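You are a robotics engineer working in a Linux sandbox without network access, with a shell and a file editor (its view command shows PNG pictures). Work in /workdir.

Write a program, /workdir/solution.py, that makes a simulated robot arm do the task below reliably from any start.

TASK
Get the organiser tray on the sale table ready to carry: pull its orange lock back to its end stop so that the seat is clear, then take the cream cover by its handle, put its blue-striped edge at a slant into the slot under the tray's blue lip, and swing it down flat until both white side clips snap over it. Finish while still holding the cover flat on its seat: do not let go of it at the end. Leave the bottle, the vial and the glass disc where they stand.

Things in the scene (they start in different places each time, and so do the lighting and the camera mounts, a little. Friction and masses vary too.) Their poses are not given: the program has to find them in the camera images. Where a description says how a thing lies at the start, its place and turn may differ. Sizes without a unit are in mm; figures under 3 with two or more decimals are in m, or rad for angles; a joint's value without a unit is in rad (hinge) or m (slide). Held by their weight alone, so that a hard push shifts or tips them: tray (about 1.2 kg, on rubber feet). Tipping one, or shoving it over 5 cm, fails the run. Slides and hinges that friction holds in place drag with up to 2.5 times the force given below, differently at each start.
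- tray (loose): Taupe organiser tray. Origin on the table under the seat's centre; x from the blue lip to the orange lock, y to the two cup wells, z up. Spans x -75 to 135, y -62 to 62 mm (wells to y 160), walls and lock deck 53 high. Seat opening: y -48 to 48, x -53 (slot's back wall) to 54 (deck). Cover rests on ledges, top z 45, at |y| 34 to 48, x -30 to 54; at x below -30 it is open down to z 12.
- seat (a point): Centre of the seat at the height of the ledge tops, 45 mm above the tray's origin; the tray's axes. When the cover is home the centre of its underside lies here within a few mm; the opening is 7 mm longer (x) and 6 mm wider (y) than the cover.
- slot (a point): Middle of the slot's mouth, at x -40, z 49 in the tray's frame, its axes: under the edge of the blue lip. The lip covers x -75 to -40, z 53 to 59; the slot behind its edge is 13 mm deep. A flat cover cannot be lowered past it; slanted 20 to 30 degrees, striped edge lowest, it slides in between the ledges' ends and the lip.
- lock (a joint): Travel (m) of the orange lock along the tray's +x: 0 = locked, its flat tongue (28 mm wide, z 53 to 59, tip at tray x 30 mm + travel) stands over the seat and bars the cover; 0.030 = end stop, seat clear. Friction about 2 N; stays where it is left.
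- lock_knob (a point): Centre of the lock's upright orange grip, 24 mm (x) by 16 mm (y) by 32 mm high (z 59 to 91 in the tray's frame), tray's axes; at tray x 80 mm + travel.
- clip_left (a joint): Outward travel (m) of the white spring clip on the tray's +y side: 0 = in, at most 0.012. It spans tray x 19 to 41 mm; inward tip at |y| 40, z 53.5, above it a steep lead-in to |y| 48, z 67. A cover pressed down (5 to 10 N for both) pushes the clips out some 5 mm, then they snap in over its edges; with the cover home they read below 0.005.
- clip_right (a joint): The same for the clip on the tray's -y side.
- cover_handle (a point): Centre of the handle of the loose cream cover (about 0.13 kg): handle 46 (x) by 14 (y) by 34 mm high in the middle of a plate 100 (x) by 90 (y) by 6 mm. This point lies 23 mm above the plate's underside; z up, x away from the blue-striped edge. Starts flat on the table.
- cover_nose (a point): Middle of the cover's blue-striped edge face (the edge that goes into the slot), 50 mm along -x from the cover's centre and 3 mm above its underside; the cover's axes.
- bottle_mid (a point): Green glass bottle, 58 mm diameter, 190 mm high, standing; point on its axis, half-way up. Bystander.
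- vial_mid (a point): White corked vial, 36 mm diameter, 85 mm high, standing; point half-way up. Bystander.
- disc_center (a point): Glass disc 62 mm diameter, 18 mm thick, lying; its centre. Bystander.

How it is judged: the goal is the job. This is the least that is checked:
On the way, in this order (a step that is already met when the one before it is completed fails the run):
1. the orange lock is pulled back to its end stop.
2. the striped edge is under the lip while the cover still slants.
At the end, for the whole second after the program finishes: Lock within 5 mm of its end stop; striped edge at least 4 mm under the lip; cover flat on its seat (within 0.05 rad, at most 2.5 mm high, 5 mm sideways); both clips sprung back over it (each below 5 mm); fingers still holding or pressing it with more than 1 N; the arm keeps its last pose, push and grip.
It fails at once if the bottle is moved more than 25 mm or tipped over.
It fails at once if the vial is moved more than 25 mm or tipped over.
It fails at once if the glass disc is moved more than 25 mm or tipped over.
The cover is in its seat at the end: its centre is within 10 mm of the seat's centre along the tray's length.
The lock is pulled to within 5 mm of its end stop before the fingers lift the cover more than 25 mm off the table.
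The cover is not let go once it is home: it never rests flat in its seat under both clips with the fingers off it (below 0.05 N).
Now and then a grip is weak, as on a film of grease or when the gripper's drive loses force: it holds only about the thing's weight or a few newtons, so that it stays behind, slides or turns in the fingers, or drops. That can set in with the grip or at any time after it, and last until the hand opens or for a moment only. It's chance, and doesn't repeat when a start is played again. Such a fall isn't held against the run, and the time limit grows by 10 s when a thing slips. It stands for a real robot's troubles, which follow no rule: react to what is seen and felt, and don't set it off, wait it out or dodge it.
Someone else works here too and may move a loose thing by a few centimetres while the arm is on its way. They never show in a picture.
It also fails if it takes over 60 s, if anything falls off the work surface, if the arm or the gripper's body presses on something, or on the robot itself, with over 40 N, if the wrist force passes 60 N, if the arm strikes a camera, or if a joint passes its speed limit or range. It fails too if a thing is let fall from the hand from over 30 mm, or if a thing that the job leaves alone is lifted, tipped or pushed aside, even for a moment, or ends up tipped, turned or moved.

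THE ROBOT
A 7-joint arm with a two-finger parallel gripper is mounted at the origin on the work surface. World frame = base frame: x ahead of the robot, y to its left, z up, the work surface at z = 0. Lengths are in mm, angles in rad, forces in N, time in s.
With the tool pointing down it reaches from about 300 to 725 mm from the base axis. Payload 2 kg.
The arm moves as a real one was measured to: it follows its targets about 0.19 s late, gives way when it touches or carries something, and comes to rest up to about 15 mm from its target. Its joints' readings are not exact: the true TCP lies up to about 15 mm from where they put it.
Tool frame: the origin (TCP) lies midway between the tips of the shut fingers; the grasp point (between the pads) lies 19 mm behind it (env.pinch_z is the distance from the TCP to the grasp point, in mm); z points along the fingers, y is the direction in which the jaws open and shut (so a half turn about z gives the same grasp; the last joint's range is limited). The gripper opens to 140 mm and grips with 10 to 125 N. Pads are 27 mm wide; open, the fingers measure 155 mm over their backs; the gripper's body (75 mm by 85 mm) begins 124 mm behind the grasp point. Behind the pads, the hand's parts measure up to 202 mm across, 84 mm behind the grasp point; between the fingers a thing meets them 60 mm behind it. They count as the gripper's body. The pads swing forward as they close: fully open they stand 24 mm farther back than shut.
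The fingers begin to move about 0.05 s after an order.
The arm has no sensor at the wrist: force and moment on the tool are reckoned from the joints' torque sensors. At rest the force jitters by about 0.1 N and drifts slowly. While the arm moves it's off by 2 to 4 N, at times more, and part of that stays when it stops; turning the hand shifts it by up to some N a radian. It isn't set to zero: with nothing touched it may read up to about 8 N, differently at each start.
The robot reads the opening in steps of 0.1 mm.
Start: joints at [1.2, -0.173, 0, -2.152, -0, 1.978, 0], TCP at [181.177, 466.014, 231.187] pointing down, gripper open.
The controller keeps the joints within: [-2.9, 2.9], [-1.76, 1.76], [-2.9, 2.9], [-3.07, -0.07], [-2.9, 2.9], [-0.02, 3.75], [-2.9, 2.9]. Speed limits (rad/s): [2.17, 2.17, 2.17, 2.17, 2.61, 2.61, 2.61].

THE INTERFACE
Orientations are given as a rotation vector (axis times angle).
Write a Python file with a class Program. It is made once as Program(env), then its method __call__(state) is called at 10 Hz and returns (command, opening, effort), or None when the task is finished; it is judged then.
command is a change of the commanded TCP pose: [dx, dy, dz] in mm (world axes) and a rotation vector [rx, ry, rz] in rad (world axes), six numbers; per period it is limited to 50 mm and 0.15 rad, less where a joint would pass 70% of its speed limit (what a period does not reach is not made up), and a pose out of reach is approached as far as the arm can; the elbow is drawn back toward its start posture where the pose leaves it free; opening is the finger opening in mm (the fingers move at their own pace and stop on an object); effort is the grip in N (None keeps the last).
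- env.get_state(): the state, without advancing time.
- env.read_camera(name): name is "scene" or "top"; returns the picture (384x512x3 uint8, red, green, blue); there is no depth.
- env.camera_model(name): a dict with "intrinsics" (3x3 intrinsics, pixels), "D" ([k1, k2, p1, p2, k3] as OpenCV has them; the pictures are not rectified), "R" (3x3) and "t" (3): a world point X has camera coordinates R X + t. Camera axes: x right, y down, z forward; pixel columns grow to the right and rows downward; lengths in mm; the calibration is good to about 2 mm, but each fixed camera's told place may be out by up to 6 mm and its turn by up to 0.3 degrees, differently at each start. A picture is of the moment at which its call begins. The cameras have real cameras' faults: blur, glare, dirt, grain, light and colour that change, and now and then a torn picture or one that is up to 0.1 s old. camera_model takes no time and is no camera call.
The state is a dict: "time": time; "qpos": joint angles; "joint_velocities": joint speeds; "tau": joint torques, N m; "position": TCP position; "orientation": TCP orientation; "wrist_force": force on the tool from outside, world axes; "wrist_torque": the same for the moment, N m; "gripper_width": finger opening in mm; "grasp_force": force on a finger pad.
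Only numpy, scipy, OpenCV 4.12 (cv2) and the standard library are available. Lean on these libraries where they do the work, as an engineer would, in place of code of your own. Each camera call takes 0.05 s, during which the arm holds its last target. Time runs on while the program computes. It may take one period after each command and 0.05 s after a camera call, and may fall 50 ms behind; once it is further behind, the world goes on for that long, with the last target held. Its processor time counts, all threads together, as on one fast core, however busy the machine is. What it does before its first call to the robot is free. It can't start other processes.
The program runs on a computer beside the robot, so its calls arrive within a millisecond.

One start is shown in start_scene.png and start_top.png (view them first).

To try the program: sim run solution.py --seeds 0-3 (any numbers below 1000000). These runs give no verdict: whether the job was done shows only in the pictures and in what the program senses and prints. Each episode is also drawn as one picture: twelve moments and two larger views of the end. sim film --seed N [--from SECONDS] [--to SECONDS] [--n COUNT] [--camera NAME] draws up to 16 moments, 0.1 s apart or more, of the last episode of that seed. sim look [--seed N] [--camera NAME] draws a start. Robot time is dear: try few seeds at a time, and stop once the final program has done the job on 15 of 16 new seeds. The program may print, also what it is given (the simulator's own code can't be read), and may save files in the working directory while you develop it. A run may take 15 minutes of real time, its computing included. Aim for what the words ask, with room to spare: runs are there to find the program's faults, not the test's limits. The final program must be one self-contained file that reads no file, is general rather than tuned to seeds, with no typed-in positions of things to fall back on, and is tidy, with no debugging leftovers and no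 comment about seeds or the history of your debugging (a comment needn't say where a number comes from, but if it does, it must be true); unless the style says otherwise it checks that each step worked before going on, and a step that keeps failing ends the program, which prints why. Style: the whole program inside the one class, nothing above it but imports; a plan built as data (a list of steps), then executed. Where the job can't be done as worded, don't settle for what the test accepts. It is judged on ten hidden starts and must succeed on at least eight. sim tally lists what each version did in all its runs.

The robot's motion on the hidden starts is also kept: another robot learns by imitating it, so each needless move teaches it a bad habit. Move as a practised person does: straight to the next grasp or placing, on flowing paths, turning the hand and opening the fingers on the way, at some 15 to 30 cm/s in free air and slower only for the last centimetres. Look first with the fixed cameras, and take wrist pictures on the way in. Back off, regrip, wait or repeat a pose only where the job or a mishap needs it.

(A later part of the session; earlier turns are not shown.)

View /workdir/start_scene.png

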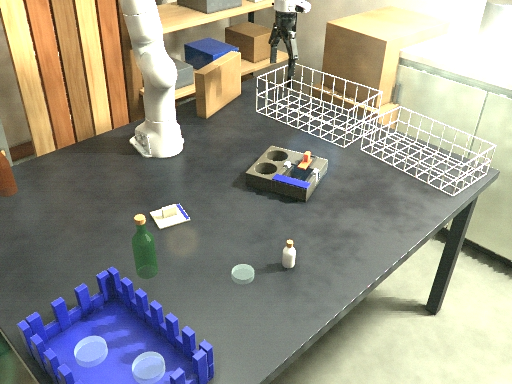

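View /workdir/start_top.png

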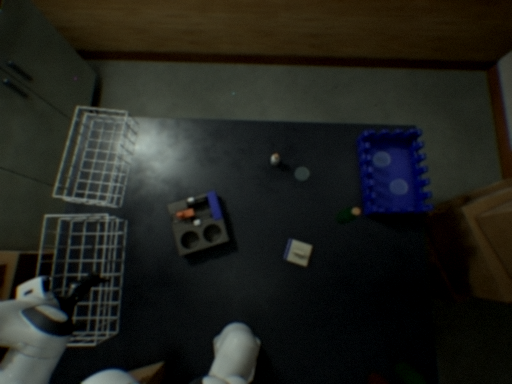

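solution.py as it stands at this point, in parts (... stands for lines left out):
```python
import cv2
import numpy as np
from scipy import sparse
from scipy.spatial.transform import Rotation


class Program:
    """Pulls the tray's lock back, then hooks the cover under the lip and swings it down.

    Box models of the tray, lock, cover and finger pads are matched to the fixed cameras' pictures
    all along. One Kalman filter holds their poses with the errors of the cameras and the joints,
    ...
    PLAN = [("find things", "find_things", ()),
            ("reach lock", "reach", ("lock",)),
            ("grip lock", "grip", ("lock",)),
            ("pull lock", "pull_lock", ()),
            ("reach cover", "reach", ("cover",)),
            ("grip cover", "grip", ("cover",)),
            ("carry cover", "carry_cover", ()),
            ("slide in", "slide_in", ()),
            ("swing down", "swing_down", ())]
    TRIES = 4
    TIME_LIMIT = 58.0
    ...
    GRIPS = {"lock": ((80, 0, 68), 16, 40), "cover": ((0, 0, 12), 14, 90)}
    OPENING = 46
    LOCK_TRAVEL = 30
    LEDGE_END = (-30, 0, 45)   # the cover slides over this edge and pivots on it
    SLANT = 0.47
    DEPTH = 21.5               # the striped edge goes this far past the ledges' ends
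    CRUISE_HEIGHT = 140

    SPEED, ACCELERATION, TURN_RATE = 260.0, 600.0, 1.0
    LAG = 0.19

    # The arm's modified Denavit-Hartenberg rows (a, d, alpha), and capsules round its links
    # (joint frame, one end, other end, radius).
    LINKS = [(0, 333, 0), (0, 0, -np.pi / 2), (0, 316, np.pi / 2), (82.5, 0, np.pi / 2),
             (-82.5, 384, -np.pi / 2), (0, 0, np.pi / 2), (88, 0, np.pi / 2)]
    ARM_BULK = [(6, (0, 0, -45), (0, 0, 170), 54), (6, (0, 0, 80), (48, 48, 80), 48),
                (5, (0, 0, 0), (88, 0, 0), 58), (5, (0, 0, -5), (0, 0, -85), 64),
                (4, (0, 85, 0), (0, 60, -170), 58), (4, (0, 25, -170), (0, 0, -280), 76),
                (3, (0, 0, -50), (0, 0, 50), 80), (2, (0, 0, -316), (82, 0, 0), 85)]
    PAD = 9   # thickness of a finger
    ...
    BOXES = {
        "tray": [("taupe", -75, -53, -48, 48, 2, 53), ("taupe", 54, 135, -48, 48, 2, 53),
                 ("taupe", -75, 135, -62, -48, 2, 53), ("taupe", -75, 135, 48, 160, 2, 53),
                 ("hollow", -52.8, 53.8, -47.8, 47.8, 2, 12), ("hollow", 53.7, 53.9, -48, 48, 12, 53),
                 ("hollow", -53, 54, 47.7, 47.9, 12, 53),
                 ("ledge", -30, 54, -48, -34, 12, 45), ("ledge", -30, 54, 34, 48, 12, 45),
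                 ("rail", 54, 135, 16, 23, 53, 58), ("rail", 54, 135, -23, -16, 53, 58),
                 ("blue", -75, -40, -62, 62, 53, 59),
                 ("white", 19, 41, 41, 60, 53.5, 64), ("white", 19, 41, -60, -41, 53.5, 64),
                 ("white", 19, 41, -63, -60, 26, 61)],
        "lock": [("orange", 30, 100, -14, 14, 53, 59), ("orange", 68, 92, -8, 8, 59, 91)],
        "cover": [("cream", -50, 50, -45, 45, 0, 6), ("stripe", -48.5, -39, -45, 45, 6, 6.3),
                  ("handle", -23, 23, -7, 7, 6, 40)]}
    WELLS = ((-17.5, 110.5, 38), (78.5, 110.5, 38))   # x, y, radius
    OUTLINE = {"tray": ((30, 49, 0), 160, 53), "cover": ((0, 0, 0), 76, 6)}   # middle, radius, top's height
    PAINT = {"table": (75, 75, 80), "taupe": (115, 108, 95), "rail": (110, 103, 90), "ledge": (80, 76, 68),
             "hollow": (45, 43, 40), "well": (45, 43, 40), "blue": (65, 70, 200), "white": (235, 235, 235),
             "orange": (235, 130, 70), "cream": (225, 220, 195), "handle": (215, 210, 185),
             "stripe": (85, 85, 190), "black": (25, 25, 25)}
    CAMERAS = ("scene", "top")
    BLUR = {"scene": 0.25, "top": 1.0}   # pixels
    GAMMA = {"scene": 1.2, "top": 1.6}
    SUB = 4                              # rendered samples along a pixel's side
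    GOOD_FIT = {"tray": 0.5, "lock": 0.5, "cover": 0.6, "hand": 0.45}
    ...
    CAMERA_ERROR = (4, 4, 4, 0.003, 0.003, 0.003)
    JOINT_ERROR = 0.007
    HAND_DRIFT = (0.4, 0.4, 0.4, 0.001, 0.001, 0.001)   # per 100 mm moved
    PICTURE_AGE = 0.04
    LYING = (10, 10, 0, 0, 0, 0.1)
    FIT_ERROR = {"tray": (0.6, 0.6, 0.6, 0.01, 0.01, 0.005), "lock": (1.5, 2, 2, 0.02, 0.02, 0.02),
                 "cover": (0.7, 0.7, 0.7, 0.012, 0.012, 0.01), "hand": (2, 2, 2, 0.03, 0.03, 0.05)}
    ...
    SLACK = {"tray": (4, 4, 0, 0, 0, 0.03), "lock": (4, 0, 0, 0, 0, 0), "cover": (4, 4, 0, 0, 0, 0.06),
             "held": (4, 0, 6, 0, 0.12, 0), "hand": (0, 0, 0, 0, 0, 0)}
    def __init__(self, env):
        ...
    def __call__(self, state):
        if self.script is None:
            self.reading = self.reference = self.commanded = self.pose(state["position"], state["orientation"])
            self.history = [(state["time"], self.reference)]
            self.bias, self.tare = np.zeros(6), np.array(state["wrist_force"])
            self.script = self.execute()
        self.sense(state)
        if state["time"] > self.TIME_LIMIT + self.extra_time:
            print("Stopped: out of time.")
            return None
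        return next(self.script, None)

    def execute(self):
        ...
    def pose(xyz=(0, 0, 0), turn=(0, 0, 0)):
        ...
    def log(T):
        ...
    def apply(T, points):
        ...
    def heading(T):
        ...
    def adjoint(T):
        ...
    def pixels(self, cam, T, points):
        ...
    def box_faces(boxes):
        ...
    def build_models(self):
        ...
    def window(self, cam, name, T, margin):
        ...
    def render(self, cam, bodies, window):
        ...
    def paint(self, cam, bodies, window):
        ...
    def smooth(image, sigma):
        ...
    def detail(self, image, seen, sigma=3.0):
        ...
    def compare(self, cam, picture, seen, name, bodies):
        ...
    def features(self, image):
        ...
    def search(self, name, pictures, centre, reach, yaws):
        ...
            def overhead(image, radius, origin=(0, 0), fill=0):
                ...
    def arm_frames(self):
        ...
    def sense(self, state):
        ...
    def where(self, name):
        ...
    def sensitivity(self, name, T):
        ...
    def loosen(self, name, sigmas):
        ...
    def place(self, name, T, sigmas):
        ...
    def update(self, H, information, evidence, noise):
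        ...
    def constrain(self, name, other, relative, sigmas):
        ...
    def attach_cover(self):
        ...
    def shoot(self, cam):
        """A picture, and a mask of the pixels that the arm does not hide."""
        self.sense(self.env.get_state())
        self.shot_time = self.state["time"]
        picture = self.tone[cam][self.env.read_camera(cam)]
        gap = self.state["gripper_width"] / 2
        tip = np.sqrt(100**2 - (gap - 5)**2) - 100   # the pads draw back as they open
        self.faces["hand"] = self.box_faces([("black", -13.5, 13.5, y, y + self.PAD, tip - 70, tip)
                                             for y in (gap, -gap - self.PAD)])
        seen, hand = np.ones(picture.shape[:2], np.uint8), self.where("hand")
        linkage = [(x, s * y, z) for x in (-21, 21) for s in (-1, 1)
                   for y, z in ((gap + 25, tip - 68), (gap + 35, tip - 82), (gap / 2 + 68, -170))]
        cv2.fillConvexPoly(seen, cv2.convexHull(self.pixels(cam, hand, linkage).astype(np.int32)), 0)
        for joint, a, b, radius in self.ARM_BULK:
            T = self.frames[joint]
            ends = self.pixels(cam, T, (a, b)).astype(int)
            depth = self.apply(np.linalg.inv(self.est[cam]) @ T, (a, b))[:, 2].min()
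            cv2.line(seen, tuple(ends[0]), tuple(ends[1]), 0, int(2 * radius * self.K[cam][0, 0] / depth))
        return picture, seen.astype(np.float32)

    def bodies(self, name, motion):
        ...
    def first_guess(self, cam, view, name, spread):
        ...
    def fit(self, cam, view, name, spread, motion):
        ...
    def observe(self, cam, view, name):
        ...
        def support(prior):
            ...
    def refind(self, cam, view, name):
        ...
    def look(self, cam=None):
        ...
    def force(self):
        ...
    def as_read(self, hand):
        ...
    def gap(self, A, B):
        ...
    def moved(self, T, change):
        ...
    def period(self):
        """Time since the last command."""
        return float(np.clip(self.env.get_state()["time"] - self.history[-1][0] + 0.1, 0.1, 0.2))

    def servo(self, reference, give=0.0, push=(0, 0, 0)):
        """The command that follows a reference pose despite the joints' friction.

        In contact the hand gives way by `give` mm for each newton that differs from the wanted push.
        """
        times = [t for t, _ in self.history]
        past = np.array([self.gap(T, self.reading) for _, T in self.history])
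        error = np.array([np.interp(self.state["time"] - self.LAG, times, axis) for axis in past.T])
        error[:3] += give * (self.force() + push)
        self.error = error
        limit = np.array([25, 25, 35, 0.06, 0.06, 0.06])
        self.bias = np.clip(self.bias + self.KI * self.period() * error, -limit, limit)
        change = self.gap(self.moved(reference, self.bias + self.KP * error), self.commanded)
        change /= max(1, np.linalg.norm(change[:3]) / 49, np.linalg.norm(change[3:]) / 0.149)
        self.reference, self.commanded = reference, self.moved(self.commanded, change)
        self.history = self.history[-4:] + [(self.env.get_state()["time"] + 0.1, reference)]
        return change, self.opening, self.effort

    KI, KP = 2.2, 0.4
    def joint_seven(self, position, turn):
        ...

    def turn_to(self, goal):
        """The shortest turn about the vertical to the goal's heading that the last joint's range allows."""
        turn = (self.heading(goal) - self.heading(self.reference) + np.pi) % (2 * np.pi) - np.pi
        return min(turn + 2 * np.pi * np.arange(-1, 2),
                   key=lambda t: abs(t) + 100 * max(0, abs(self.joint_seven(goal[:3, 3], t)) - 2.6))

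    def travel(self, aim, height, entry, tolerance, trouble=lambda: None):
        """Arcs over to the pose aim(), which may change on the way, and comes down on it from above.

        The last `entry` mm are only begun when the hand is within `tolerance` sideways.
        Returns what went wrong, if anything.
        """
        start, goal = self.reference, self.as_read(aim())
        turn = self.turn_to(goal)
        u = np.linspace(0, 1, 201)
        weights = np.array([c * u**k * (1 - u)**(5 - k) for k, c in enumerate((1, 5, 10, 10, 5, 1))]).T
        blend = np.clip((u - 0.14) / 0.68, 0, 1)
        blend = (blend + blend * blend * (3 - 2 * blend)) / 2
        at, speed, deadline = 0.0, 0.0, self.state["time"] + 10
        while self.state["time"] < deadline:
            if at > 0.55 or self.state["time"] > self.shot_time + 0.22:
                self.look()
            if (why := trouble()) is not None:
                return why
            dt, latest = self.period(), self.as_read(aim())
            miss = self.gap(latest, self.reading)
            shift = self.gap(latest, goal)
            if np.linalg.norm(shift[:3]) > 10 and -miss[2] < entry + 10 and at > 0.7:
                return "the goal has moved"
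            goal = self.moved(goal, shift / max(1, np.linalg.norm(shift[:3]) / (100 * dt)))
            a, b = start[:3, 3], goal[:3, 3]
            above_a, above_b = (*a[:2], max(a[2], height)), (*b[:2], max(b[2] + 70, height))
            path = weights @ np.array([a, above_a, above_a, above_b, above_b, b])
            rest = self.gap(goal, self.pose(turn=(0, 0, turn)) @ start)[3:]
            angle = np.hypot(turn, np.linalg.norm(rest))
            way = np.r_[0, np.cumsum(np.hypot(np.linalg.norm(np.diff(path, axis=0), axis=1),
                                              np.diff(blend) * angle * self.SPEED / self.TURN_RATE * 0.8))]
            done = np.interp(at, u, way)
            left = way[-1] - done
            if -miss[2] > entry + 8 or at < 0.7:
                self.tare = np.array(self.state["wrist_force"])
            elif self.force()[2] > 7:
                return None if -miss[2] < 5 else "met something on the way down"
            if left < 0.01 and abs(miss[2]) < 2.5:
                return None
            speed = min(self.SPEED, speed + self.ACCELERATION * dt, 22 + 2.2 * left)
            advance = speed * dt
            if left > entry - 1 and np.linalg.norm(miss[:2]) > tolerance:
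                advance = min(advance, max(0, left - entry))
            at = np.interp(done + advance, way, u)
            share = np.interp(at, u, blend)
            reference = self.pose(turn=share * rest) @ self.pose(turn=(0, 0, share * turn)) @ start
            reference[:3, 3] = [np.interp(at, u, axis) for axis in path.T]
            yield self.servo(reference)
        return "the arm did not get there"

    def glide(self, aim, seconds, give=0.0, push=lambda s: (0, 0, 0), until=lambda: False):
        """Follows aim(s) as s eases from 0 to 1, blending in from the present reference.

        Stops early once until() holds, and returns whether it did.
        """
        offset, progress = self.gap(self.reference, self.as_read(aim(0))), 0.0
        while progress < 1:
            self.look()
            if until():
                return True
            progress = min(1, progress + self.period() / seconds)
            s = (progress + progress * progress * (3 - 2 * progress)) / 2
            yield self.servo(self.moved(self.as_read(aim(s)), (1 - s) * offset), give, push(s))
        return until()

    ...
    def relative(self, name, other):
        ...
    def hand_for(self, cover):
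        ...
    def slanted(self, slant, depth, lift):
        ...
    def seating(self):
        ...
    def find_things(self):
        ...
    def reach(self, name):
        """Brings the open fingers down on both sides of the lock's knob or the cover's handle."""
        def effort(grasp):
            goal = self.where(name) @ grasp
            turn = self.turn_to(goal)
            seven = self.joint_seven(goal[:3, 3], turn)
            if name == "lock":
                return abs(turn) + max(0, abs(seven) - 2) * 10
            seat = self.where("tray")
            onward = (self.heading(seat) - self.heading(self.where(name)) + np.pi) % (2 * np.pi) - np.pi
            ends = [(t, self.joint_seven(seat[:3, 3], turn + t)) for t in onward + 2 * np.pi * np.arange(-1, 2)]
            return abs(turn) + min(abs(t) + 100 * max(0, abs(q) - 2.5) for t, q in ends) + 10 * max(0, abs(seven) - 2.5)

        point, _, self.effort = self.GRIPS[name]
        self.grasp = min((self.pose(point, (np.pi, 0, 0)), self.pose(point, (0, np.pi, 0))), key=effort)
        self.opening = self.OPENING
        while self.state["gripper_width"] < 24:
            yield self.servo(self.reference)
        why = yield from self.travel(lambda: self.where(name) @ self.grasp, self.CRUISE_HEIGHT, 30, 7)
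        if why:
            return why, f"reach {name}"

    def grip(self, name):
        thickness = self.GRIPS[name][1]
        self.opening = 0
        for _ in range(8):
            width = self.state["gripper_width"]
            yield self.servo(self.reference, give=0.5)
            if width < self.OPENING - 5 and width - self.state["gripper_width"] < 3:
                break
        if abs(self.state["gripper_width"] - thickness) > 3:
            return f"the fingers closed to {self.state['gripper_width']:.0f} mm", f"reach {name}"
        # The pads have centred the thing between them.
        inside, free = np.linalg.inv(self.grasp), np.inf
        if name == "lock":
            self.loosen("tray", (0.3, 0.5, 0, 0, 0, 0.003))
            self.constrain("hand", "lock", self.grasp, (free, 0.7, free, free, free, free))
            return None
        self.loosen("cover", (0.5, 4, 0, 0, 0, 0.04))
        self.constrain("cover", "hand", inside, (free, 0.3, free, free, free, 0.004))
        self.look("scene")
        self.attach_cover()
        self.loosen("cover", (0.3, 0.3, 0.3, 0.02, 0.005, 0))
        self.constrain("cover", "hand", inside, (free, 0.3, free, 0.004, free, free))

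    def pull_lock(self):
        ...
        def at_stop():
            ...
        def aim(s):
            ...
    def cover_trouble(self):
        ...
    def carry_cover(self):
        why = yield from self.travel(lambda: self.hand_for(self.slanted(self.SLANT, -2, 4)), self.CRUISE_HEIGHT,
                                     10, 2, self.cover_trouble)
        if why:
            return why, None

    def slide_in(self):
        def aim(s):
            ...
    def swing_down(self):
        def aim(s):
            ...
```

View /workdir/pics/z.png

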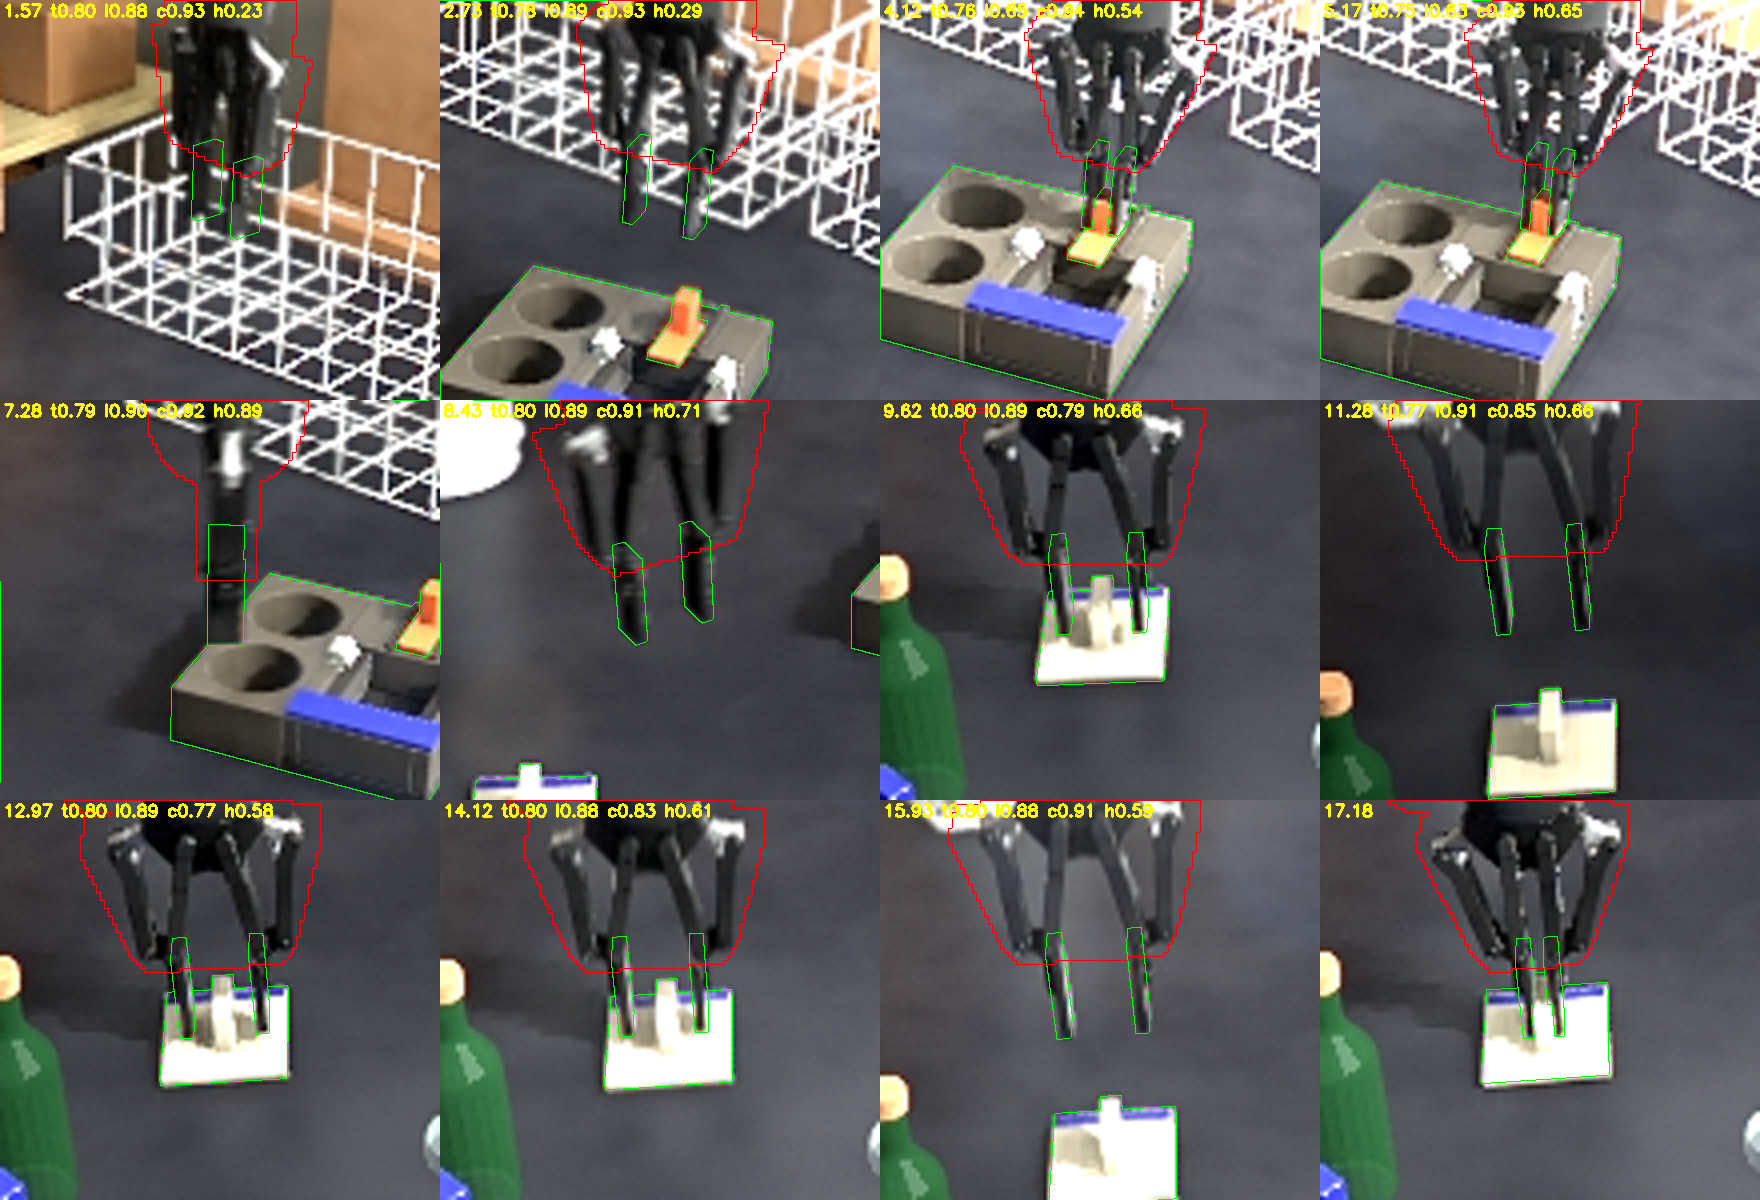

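```bash
cd /workdir; cat > ident.py <<'E'
import pickle,sys,numpy as np
from solution import Program
from scipy.optimize import least_squares
from scipy.interpolate import CubicSpline
np.set_printoptions(precision=3,suppress=True,linewidth=200)
P=Program.__new__(Program)
sets=[]
log,_,_=pickle.load(open('data/exp1.pkl','rb'))
log=[l for l in log if l[0]['time']<21]
S=[l[0] for l in log]; C=[P.pose(l[1],l[2]) for l in log]
sets.append((S,C,np.ones(len(S),bool)))
for n in sys.argv[1:]:
    L=pickle.load(open(f'data/run{n}.pkl','rb'))['L']; c=L[0]['reading']; C=[]
    for l in L:
        C.append(c)
        if l['cmd'] is not None: c=P.moved(c,l['cmd'][0])
    sets.append(([l['state'] for l in L],C,np.array([l['step'][:3] in('rea','car') and l['state']['grasp_force']<1 or l['step'][:3]=='car' for l in L])))
rows=[]
for S,C,ok in sets:
    t=np.array([s['time'] for s in S]); qd=np.array([s['joint_velocities'] for s in S]); qdd=CubicSpline(t,qd)(t,1)
    tt=np.ravel([[a-.1,a-1e-6] for a in t[1:]])
    for i in range(4,len(S)-1):
        if not ok[i]: continue
        P.state=S[i]; X=P.pose(S[i]['position'],S[i]['orientation'])
        J=np.array([np.r_[np.cross(T[:3,2],X[:3,3]-T[:3,3])/1e3,T[:3,2]] for T in P.arm_frames()]).T
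        g=np.array([P.gap(C[k],X) for k in range(i-3,i+1)])
        tk=np.ravel([[t[k]-.1,t[k]-1e-6] for k in range(i-2,i+1)])-t[i]; gk=g[[0,1,1,2,2,3]]
        rows.append((J,qd[i],qdd[i],np.array([[np.interp(-d,tk,a) for a in gk.T] for d in np.arange(0,.21,.02)])))
J,qd,qdd,G=map(np.array,zip(*rows)); G[...,:3]/=1e3
mv=(np.abs(qd)>.01).sum(1)>=4
J,qd,qdd,G=J[mv],qd[mv],qdd[mv],G[mv]; print(len(J))
Kq=np.diag([40,30,50,25,35,25,10.]);W=np.array([1e3]*3+[150]*3)
for kx,kr in((0,0),(400,15),(750,15),(750,50)):
  Kx=np.diag([kx]*3+[kr]*3); Cq=J@np.linalg.inv(J.transpose(0,2,1)@Kx@J+Kq)
  for d in (0,2,4,6):
    v=np.einsum('nij,nj->ni',J,qd);a=np.einsum('nij,nj->ni',J,qdd)
    m=np.array([1,1,1,0,0,0])
    F=np.concatenate([Cq*np.tanh(qd/.015)[:,None],Cq*qd[:,None],Cq*qdd[:,None],np.stack([v*m,v*(1-m),a*m,a*(1-m)],2)],2)
    A=(F*W[:,None]).reshape(-1,F.shape[2]); y=(G[:,d]*W).ravel()
    x=np.linalg.lstsq(A,y,rcond=None)[0]; r=(y-A@x).reshape(-1,6)
    print(kx,kr,d*.02,r.std(0),'\n   f',x[:7],'D',x[7:14],'\n   M',x[14:21],x[21:])
E
python3 ident.py 1
```

```text
168
0 0 0.0 [5.467 3.177 5.182 1.426 1.615 1.978] 
   f [0.188 0.142 0.217 0.103 0.441 0.302 0.214] D [-0.069  0.302 -1.772  0.686  1.105  1.008  0.159] 
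   M [ 0.093  0.224 -0.062  0.167 -0.418  0.147 -0.053] [0.184 0.172 0.015 0.014]
0 0 0.04 [4.498 2.388 3.947 1.258 1.358 1.133] 
   f [0.109 0.138 0.088 0.094 0.438 0.309 0.179] D [-0.256  0.269 -1.127  0.682  0.535  0.895  0.066] 
   M [ 0.083  0.155  0.016  0.105 -0.375  0.09  -0.052] [0.148 0.143 0.011 0.009]
0 0 0.08 [3.846 2.202 3.214 1.147 1.179 0.692] 
   f [ 0.03   0.133 -0.042  0.086  0.435  0.315  0.144] D [-0.443  0.236 -0.483  0.678 -0.034  0.783 -0.028] 
   M [ 0.072  0.086  0.095  0.043 -0.332  0.033 -0.051] [0.112 0.114 0.006 0.005]
0 0 0.12 [3.47  2.102 2.728 1.079 1.1   0.694] 
   f [ 0.019  0.12  -0.023  0.078  0.43   0.323  0.148] D [-0.408  0.545 -0.794  0.886 -0.151  0.942 -0.057] 
   M [ 0.076  0.066  0.121  0.015 -0.318  0.008 -0.054] [0.076 0.078 0.003 0.002]
400 15 0.0 [4.427 4.16  4.456 1.399 1.742 2.017] 
   f [1.827 1.116 1.466 0.425 1.19  1.137 0.442] D [-6.127  0.907 -4.111  5.337  0.918 -0.636  0.376] 
   M [ 1.296  1.092 -0.029  0.733 -0.486  0.062  0.005] [0.172 0.177 0.018 0.011]
400 15 0.04 [3.524 3.189 2.921 1.189 1.508 1.218] 
   f [1.245 1.056 0.647 0.421 1.157 1.031 0.371] D [-4.563  1.171  0.139  5.367  0.661 -0.148  0.348] 
   M [ 1.27   0.812  0.51   0.517 -0.473 -0.064 -0.013] [0.131 0.139 0.013 0.007]
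400 15 0.08 [2.956 2.701 1.954 1.076 1.385 0.834] 
   f [ 0.663  0.996 -0.172  0.417  1.124  0.925  0.299] D [-2.998  1.436  4.389  5.398  0.405  0.339  0.32 ] 
   M [ 1.245  0.533  1.049  0.302 -0.459 -0.189 -0.032] [0.091 0.1   0.008 0.003]
400 15 0.12 [2.637 2.546 1.647 1.043 1.324 0.82 ] 
   f [ 0.458  0.874 -0.175  0.409  1.066  0.919  0.294] D [-3.094  1.909  0.45   4.978  0.041  0.337  0.188] 
   M [ 1.286  0.342  1.052  0.112 -0.476 -0.267 -0.051] [0.062 0.068 0.005 0.   ]
750 15 0.0 [4.909 4.157 4.496 1.357 2.155 1.973] 
   f [2.141 1.611 1.544 0.482 1.168 1.479 0.528] D [-10.732  -0.038  -6.883   5.802   0.434  -1.532   0.153] 
   M [ 1.843  1.323 -0.217  0.59  -0.436 -0.048  0.004] [0.184 0.183 0.02  0.01 ]
750 15 0.04 [4.014 3.204 2.943 1.239 1.963 1.181] 
   f [1.491 1.52  0.582 0.479 1.159 1.358 0.45 ] D [-9.204  0.452 -1.69   5.737  0.404 -1.029  0.162] 
   M [ 1.86   0.962  0.527  0.438 -0.476 -0.178 -0.02 ] [0.143 0.143 0.014 0.006]
750 15 0.08 [3.434 2.763 1.974 1.216 1.86  0.828] 
   f [ 0.84   1.429 -0.38   0.475  1.149  1.238  0.372] D [-7.675  0.942  3.503  5.672  0.373 -0.527  0.171] 
   M [ 1.878  0.601  1.271  0.287 -0.515 -0.308 -0.045] [0.102 0.103 0.009 0.002]
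750 15 0.12 [3.088 2.657 1.652 1.226 1.82  0.825] 
   f [ 0.615  1.248 -0.36   0.488  1.093  1.233  0.371] D [-7.657  1.906 -0.787  5.086  0.181 -0.465  0.058] 
   M [ 1.932  0.369  1.36   0.119 -0.541 -0.383 -0.065] [ 0.071  0.069  0.006 -0.   ]
750 50 0.0 [4.592 4.324 4.41  1.356 1.977 2.135] 
   f [2.826 1.604 2.044 0.501 2.002 1.428 0.332] D [-13.499   1.456  -8.464   4.86   -1.4    -2.502   0.505] 
   M [ 1.516  1.351 -0.738  0.691 -0.463  0.201  0.193] [0.18  0.202 0.019 0.008]
750 50 0.04 [3.697 3.37  2.921 1.194 1.688 1.385] 
   f [1.95  1.531 0.799 0.502 1.906 1.237 0.244] D [-10.752   1.815  -1.647   4.943  -1.265  -1.395   0.52 ] 
   M [ 1.607  0.992  0.354  0.515 -0.458 -0.028  0.137] [0.138 0.159 0.014 0.004]
750 50 0.08 [3.129 2.887 2.027 1.132 1.517 1.042] 
   f [ 1.075  1.458 -0.447  0.503  1.81   1.046  0.155] D [-8.005  2.175  5.171  5.027 -1.129 -0.287  0.536] 
   M [ 1.698  0.634  1.447  0.339 -0.453 -0.257  0.08 ] [0.097 0.117 0.009 0.   ]
750 50 0.12 [2.809 2.729 1.748 1.125 1.44  1.033] 
   f [ 0.829  1.291 -0.324  0.505  1.705  1.019  0.15 ] D [-8.205  2.866 -1.815  4.472 -1.238 -0.063  0.492] 
   M [ 1.86   0.378  1.582  0.156 -0.469 -0.381  0.051] [ 0.068  0.081  0.006 -0.002]
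```

```bash
cd /workdir; cat > armsim.py <<'E'
"""Offline stand-in for the arm, fitted to my logs, for tuning the servo without robot time."""
import os; os.environ['OPENBLAS_NUM_THREADS']='1'
import pickle,sys,numpy as np
from solution import Program
P=Program.__new__(Program)
m=np.array([4.97,.65,3.23,3.59,1.23,1.67,1.75])
com=np.array([[0,0,-.05],[0,-.03,0],[.028,.04,-.066],[-.053,.104,.027],[-.012,.041,-.038],[.06,-.014,-.01],[.004,0,.125]])
I=np.array([.01,.02,.03,.025,.025,.004,.008])
A=[P.pose((a/1e3,0,0),(al,0,0))@P.pose((0,0,d/1e3)) for a,d,al in P.LINKS]
tri=np.tril(np.ones((7,7)))
def kin(q,mass=False):
    T=np.eye(4);F=[]
    for a,x in zip(A,q):
        c,s=np.cos(x),np.sin(x);T=T@a@np.array([[c,-s,0,0],[s,c,0,0],[0,0,1,0],[0,0,0,1]]);F.append(T)
    F=np.array(F);X=T.copy();X[:3,3]+=X[:3,2]*.350866;z=F[:,:3,2];p=F[:,:3,3]
    J=np.c_[np.cross(z,X[:3,3]-p),z].T;X[:3,3]*=1e3
    if not mass:return X,J
    c=p+np.einsum('nij,nj->ni',F[:,:3,:3],com)
    Jv=np.cross(z[None],c[:,None]-p[None])*tri[...,None];Jw=z[None]*tri[...,None]
    return X,J,np.einsum('n,nia,nja->ij',m,Jv,Jv)+np.einsum('n,nia,nja->ij',I,Jw,Jw)
q0=np.array([1.2,-.173,0,-2.152,0,1.978,0])
# kx dx kr dr kq dq arm delay null mass f1..f7
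p0=np.array([750,37,15,2,1,1,.1,.04,.1,1,1,1.2,.8,1,.6,.6,.3])
class Arm:
    def __init__(s,p,q): s.p=p;s.q=q.copy();s.v=np.zeros(7);s.qc=q.copy();s.t=0;s.kt=[-1];s.kq=[q.copy()];s.fr=np.zeros(7)
    def command(s,T):
        q=s.qc.copy();X,J=kin(q);q+=(np.eye(7)-np.linalg.pinv(J)@J)@(q0-q)*s.p[8]
        for _ in range(2):
            X,J=kin(q);e=P.gap(T,X);e[:3]/=1e3;q+=np.linalg.pinv(J)@e
        s.kt+=[s.t,s.t+.1-1e-6];s.kq+=[s.qc,q];s.qc=q;s.kt=s.kt[-8:];s.kq=s.kq[-8:]
    def run(s,dur):
        p=s.p;h=.005;kq=np.array(s.kq).T
        for i in range(int(round(dur/h))):
            if i%10==0:
                X,J,M=kin(s.q,1);M=M*p[9]+p[6]*np.eye(7)
                K=J.T@np.diag([p[0]]*3+[p[2]]*3)@J+p[4]*np.diag([40,30,50,25,35,25,10]);D=J.T@np.diag([p[1]]*3+[p[3]]*3)@J+p[5]*np.diag([4,6,5,5,3,2,1])
            t=s.t-p[7];k=min(max(np.searchsorted(s.kt,t),1),len(s.kt)-1);u=min(1,max(0,(t-s.kt[k-1])/(s.kt[k]-s.kt[k-1])));qc=s.kq[k-1]*(1-u)+s.kq[k]*u
            s.v=np.linalg.solve(M+h*(D+np.diag(p[10:17]/np.sqrt(s.v**2+.002**2))),M@s.v+h*K@(qc-s.q));s.q=s.q+h*s.v;s.t+=h
def load(names):
    log,_,_=pickle.load(open('data/exp1.pkl','rb'));log=[l for l in log if l[0]['time']<21]
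    sets=[([l[0] for l in log],[P.pose(l[1],l[2]) for l in log],np.ones(len(log)))]
    for n in names:
        L=pickle.load(open(f'data/run{n}.pkl','rb'))['L']; c=L[0]['reading']; C=[]
        for l in L:
            C.append(c)
            if l['cmd'] is not None: c=P.moved(c,l['cmd'][0])
        sets.append(([l['state'] for l in L],C,np.array([l['step'][:3] in('rea','car') for l in L])*1.))
    return sets
def res(p):
    r=[]
    for S,C,ok in sets:
        a=Arm(p,S[0]['qpos'])
        for s,c,o in zip(S[1:],C[1:],ok[1:]):
            a.run(s['time']-.1-a.t);a.command(c);a.run(.1)
            r.append(np.r_[P.gap(kin(a.q)[0],P.pose(s['position'],s['orientation']))*[1,1,1,150,150,150],(a.q[2]-s['qpos'][2])*30]*o)
    return np.ravel(r)
if __name__=='__main__':
    from multiprocessing import Pool
    np.set_printoptions(precision=3,suppress=True,linewidth=200)
    sets=load(sys.argv[1:]);x=np.log(p0)
    with Pool(4) as pool:
        for it in range(9):
            R=np.array(pool.map(res,np.exp(x+np.vstack([np.zeros(17),.03*np.eye(17)]))));J=(R[1:]-R[0]).T/.03
            print(R[0].reshape(-1,7).std(0),np.exp(x),flush=True)
            w=1/np.sqrt(1+R[0]**2/4);J*=w[:,None]
            x-=np.clip(np.linalg.solve(J.T@J+40*np.eye(17),J.T@(R[0]*w)),-.5,.5)
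    np.save('data/arm.npy',np.exp(x))
E
time python3 armsim.py 1
```

```text
[6.942 5.488 5.308 1.851 1.745 1.751 5.948] [750.    37.    15.     2.     1.     1.     0.1    0.04   0.1    1.     1.     1.2    0.8    1.     0.6    0.6    0.3 ]
[3.814 3.127 2.191 1.231 1.241 0.702 5.948] [503.353  37.569  19.319   2.985   1.202   1.307   0.082   0.063   0.078   0.837   0.745   0.808   0.57    0.853   0.931   0.7     0.362]
[3.328 2.759 1.75  1.102 0.985 0.678 5.915] [440.236  32.649  23.251   3.239   1.391   1.414   0.064   0.072   0.064   0.865   0.589   0.707   0.36    0.845   1.252   0.94    0.453]
[3.064 2.531 1.643 1.066 0.789 0.699 5.934] [403.102  28.702  22.336   2.929   1.721   1.64    0.053   0.08    0.064   0.874   0.546   0.641   0.241   0.869   1.511   1.282   0.527]
[2.844 2.341 1.678 1.053 0.669 0.739 5.922] [382.57   25.965  19.151   2.401   2.174   2.      0.044   0.087   0.06    0.882   0.537   0.593   0.188   0.903   1.774   1.666   0.59 ]
[2.64  2.206 1.76  1.064 0.614 0.791 5.933] [358.231  23.124  15.983   1.931   2.648   2.383   0.036   0.092   0.061   0.888   0.554   0.569   0.157   0.914   2.032   2.049   0.643]
[2.488 2.108 1.893 1.08  0.607 0.833 5.919] [334.192  20.367  13.729   1.602   3.204   2.839   0.031   0.097   0.057   0.892   0.567   0.567   0.137   0.924   2.325   2.474   0.707]
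[2.424 2.062 2.038 1.103 0.642 0.863 5.935] [302.932  17.321  11.837   1.357   3.743   3.269   0.026   0.1     0.059   0.877   0.58    0.565   0.122   0.928   2.589   2.862   0.763]
[2.438 2.026 2.144 1.114 0.693 0.879 5.916] [280.642  14.889  10.502   1.205   4.329   3.704   0.023   0.103   0.055   0.862   0.572   0.567   0.112   0.951   2.861   3.261   0.827]
/workdir/armsim.py:37: RuntimeWarning: divide by zero encountered in scalar divide
  t=s.t-p[7];k=min(max(np.searchsorted(s.kt,t),1),len(s.kt)-1);u=min(1,max(0,(t-s.kt[k-1])/(s.kt[k]-s.kt[k-1])));qc=s.kq[k-1]*(1-u)+s.kq[k]*u
/workdir/armsim.py:37: RuntimeWarning: divide by zero encountered in scalar divide
  t=s.t-p[7];k=min(max(np.searchsorted(s.kt,t),1),len(s.kt)-1);u=min(1,max(0,(t-s.kt[k-1])/(s.kt[k]-s.kt[k-1])));qc=s.kq[k-1]*(1-u)+s.kq[k]*u
/workdir/armsim.py:37: RuntimeWarning: divide by zero encountered in scalar divide
  t=s.t-p[7];k=min(max(np.searchsorted(s.kt,t),1),len(s.kt)-1);u=min(1,max(0,(t-s.kt[k-1])/(s.kt[k]-s.kt[k-1])));qc=s.kq[k-1]*(1-u)+s.kq[k]*u
/workdir/armsim.py:37: RuntimeWarning: divide by zero encountered in scalar divide
  t=s.t-p[7];k=min(max(np.searchsorted(s.kt,t),1),len(s.kt)-1);u=min(1,max(0,(t-s.kt[k-1])/(s.kt[k]-s.kt[k-1])));qc=s.kq[k-1]*(1-u)+s.kq[k]*u

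real	0m21.323s
user	1m3.517s
sys	0m0.124s
```

```bash
cd /workdir; python3 - <<'E'
s=open('solution.py').read()
a=s.index("    def travel(");b=s.index("    def glide(")
s=s[:a]+'''    def arc(self, start, goal, turn, height):
        """A path that rises from the start, crosses at about `height` and comes down on the goal.

        Returns, for each of its points: the way so far, the position, the share of the turn made, and the top speed.
        """
        u = np.linspace(0, 1, 151)[:, None]
        a, b = start[:3, 3], goal[:3, 3]
        over_a, over_b = np.r_[a[:2], max(a[2], height)], np.r_[b[:2], max(b[2] + 75, height)]
        if a[2] > height:   # already clear of everything
            over_a += (over_b - over_a) * (0.25, 0.25, 0)
        path = sum(comb(5, k) * u**k * (1 - u)**(5 - k) * p for k, p in enumerate((a, over_a, over_a, over_b, over_b, b)))
        share = self.ease(np.clip((u[:, 0] - 0.1) / 0.76, 0, 1))
        points = np.c_[path, share * turn * self.SPEED / self.TURN_RATE]
        way = np.r_[0, np.cumsum(np.linalg.norm(np.diff(points, axis=0), axis=1) + 1e-6)]
        bend = np.linalg.norm(np.gradient(np.gradient(path, way, axis=0), way, axis=0), axis=1)
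        speed = np.minimum(np.sqrt(self.ACCELERATION / (bend + 1e-6)), self.END_SPEED + self.EASE_IN * (way[-1] - way))
        braking = np.minimum.accumulate((speed**2 + 2 * self.ACCELERATION * way)[::-1])[::-1]
        return way, path, share, np.minimum(self.SPEED, np.sqrt(braking - 2 * self.ACCELERATION * way))

    def travel(self, aim, entry, tolerance, trouble=lambda: None):
        """Arcs over to the pose aim(), which may change on the way.

        The last `entry` mm are only begun when the hand is within `tolerance` sideways.
        Returns what went wrong, if anything.
        """
        start, goal = self.reference, self.as_read(aim())
        turn = self.turn_to(goal)
        index, speed, left, deadline = 0.0, 0.0, np.inf, self.state["time"] + 10
        while self.state["time"] < deadline:
            if left < 200 or self.state["time"] > self.shot_time + 0.22:
                self.look()
            if (why := trouble()) is not None:
                return why
            dt, latest = self.period(), self.as_read(aim())
            miss, shift = self.gap(latest, self.reading), self.gap(latest, goal)
            low = left < 60 and -miss[2] < entry + 8
            if low and np.linalg.norm(shift[:3]) > 10:
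                return "the goal has moved"
            if not low:
                self.tare = np.array(self.state["wrist_force"])
            elif self.force()[2] > 7:
                return None if -miss[2] < 5 else "met something on the way down"
            if left < 0.01 and -miss[2] < 4:
                return None
            goal = self.moved(goal, shift / max(1, np.linalg.norm(shift[:3]) / (100 * dt)))
            rest = self.gap(goal, self.pose(turn=(0, 0, turn)) @ start)[3:]
            way, path, share, limit = self.arc(start, goal, np.hypot(turn, np.linalg.norm(rest)), self.CRUISE_HEIGHT)
            done = np.interp(index, np.arange(len(way)), way)
            speed = min(speed + self.ACCELERATION * dt, np.interp(done + speed * dt / 2, way, limit))
            waiting = left > entry - 1 and np.linalg.norm(miss[:2]) > tolerance
            done = min(done + speed * dt, max(done, way[-1] - entry * waiting))
            index, left = np.interp(done, way, np.arange(len(way))), way[-1] - done
            turned = np.interp(done, way, share)
            reference = self.pose(turn=turned * rest) @ self.pose(turn=(0, 0, turned * turn)) @ start
            reference[:3, 3] = [np.interp(done, way, axis) for axis in path.T]
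            yield self.servo(reference)
        return "the arm did not get there"

    @staticmethod
    def ease(s):
        return s * (0.3 + 0.7 * s * (3 - 2 * s))

'''+s[b:]
s=s.replace("s = (progress + progress * progress * (3 - 2 * progress)) / 2","s = self.ease(progress)")
s=s.replace("from scipy.spatial.transform import Rotation","from scipy.spatial.transform import Rotation\nfrom scipy.special import comb")
s=s.replace("SPEED, ACCELERATION, TURN_RATE = 260.0, 600.0, 1.0","SPEED, ACCELERATION, TURN_RATE = 270.0, 500.0, 1.1\n    END_SPEED, EASE_IN = 20.0, 1.8")
s=s.replace("self.grasp, self.CRUISE_HEIGHT, 30, 7","self.grasp, 30, 8").replace(''')), self.CRUISE_HEIGHT,
                                     10, 2,''',")), 10, 2,")
s=s.replace('''[(state["time"], self.reference)]''','''[(state["time"], self.reference)]''')
s=s.replace('''        self.history = self.history[-4:] + [(self.env.get_state()["time"] + 0.1, reference)]''','''        now = self.env.get_state()["time"]
        self.history = self.history[-7:] + [(now, self.history[-1][1]), (now + 0.099, reference)]''')
s=s.replace("self.history[-1][0] + 0.1, 0.1","self.history[-1][0] + 0.099, 0.1")
s=s.replace("thickness) > 3","thickness) > 5").replace('''gap = self.state["gripper_width"] / 2''','''gap = self.state["gripper_width"] / 2 + self.state["grasp_force"] / 60   # the pads yield''')
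open('solution.py','w').write(s)
E
cat > tune.py <<'E'
from armsim import *
import itertools
from multiprocessing import Pool
np.set_printoptions(precision=1,suppress=True,linewidth=200)
PS=[np.array([403,28.7,22.3,2.9,1.72,1.64,.053,.08,.064,.874,.55,.64,.24,.87,1.5,1.28,.53]),np.load('data/arm.npy')]
def trial(a):
    kw,seed=a; rng=np.random.default_rng(seed); arm=Arm(PS[seed%2],q0)
    class E:
        def get_state(s):
            X,_=kin(arm.q);l=P.log(X);return dict(time=arm.t,qpos=arm.q,position=l[:3],orientation=l[3:],wrist_force=np.zeros(3))
        def camera_model(s,c): return dict(intrinsics=np.eye(3),R=np.eye(3),t=np.zeros(3))
    class Q(Program):
        shot_time=0
        def look(s): s.shot_time=arm.t; arm.run(.05)
        def execute(s):
            ty=rng.uniform(1.2,1.9);T=s.pose((rng.uniform(440,640),rng.uniform(0,200),0),(0,0,ty));fl=s.pose(turn=(np.pi,0,0))
            for g,en,tol in((T@s.pose((80,0,68))@fl,30,8),(s.pose((rng.uniform(450,600),rng.uniform(-330,-100),12),(0,0,ty-rng.uniform(0,3.1)))@fl,30,8),(T@s.slanted(.47,-2,4)@s.pose((0,0,12))@fl,10,2)):
                t=arm.t;E_=[]
                for c in s.travel(lambda:g,en,tol):
                    d=s.gap(g,s.reading)
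                    if np.linalg.norm(d[:3])<en+5:E_.append(np.linalg.norm(d[:2]))
                    yield c
                out.extend([arm.t-t,max(E_+[0]),np.linalg.norm(s.gap(g,s.reading)[:2])])
                for i in range(3): yield s.servo(s.reference)
    for k,v in kw.items(): setattr(Q,k,v)
    e=E();out=[];p=Q(e)
    while p(e.get_state()) is not None: arm.command(p.commanded);arm.run(.1)
    return out
with Pool(4) as pool:
    for kw in [dict(KI=ki,KP=kp,LAG=l) for l in(.14,.17,.2) for ki in(1.5,2.2,3.) for kp in(-.15,0,.2)]:
        print(kw,np.mean(pool.map(trial,[(kw,s) for s in range(12)]),0).round(2).tolist())
E
time python3 tune.py 2>&1 | grep -v -e Warn -e 't=s.t'
```

```text
{'KI': 1.5, 'KP': -0.15, 'LAG': 0.14} [3.3, 9.51, 7.97, 4.14, 4.18, 3.44, 4.85, 5.56, 1.41]
{'KI': 1.5, 'KP': 0, 'LAG': 0.14} [3.3, 8.57, 6.59, 4.14, 3.6, 2.75, 4.78, 5.05, 0.96]
{'KI': 1.5, 'KP': 0.2, 'LAG': 0.14} [3.3, 7.58, 4.77, 4.14, 3.17, 2.3, 4.62, 4.65, 1.23]
{'KI': 2.2, 'KP': -0.15, 'LAG': 0.14} [3.3, 9.83, 5.62, 4.14, 5.4, 2.7, 4.82, 4.38, 2.49]
{'KI': 2.2, 'KP': 0, 'LAG': 0.14} [3.3, 9.08, 3.84, 4.14, 4.58, 2.1, 4.55, 3.83, 1.47]
{'KI': 2.2, 'KP': 0.2, 'LAG': 0.14} [3.3, 7.86, 2.3, 4.14, 3.85, 1.98, 4.42, 3.6, 1.19]
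{'KI': 3.0, 'KP': -0.15, 'LAG': 0.14} [3.3, 10.17, 2.91, 4.33, 5.78, 3.3, 4.58, 4.13, 3.51]
{'KI': 3.0, 'KP': 0, 'LAG': 0.14} [3.3, 9.27, 1.54, 4.25, 5.33, 2.45, 4.45, 3.54, 2.29]
{'KI': 3.0, 'KP': 0.2, 'LAG': 0.14} [3.29, 7.83, 1.8, 4.15, 4.69, 2.37, 4.32, 2.97, 1.31]
{'KI': 1.5, 'KP': -0.15, 'LAG': 0.17} [3.32, 7.33, 6.81, 4.17, 3.44, 2.94, 4.46, 3.71, 1.79]
{'KI': 1.5, 'KP': 0, 'LAG': 0.17} [3.33, 6.63, 5.72, 4.15, 2.88, 2.17, 4.37, 3.41, 1.46]
{'KI': 1.5, 'KP': 0.2, 'LAG': 0.17} [3.34, 5.57, 3.98, 4.14, 2.47, 1.46, 4.35, 3.11, 1.32]
{'KI': 2.2, 'KP': -0.15, 'LAG': 0.17} [3.33, 8.68, 5.73, 4.15, 4.34, 2.79, 4.6, 3.25, 2.5]
{'KI': 2.2, 'KP': 0, 'LAG': 0.17} [3.34, 7.6, 3.73, 4.15, 3.7, 2.24, 4.36, 2.85, 1.35]
{'KI': 2.2, 'KP': 0.2, 'LAG': 0.17} [3.33, 6.33, 2.25, 4.14, 3.4, 1.83, 4.33, 2.8, 0.77]
{'KI': 3.0, 'KP': -0.15, 'LAG': 0.17} [3.33, 9.04, 2.49, 4.15, 4.68, 2.54, 4.42, 3.7, 2.97]
{'KI': 3.0, 'KP': 0, 'LAG': 0.17} [3.32, 8.19, 1.08, 4.14, 4.49, 2.18, 4.28, 2.99, 2.0]
{'KI': 3.0, 'KP': 0.2, 'LAG': 0.17} [3.34, 6.88, 1.67, 4.17, 4.33, 2.4, 4.28, 2.59, 1.32]
{'KI': 1.5, 'KP': -0.15, 'LAG': 0.2} [3.93, 9.08, 3.27, 4.47, 7.36, 2.24, 4.63, 3.7, 1.78]
{'KI': 1.5, 'KP': 0, 'LAG': 0.2} [3.73, 8.39, 3.05, 4.42, 6.25, 1.66, 4.61, 3.07, 1.14]
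{'KI': 1.5, 'KP': 0.2, 'LAG': 0.2} [3.67, 7.73, 2.31, 4.37, 5.4, 1.27, 4.55, 2.4, 0.72]
{'KI': 2.2, 'KP': -0.15, 'LAG': 0.2} [3.64, 8.4, 2.89, 4.34, 5.91, 3.0, 4.45, 3.44, 2.7]
{'KI': 2.2, 'KP': 0, 'LAG': 0.2} [3.63, 7.47, 1.49, 4.33, 5.41, 2.01, 4.47, 2.84, 1.75]
{'KI': 2.2, 'KP': 0.2, 'LAG': 0.2} [3.6, 7.11, 1.1, 4.33, 4.86, 1.33, 4.37, 2.25, 1.02]
{'KI': 3.0, 'KP': -0.15, 'LAG': 0.2} [3.59, 8.32, 2.6, 4.33, 5.13, 2.66, 4.38, 3.73, 3.0]
{'KI': 3.0, 'KP': 0, 'LAG': 0.2} [3.6, 7.39, 2.05, 4.29, 4.91, 2.13, 4.4, 3.03, 2.14]
{'KI': 3.0, 'KP': 0.2, 'LAG': 0.2} [3.62, 7.02, 1.93, 4.28, 4.66, 1.8, 4.35, 2.67, 1.21]

real	0m33.578s
user	1m58.808s
sys	0m0.228s
```

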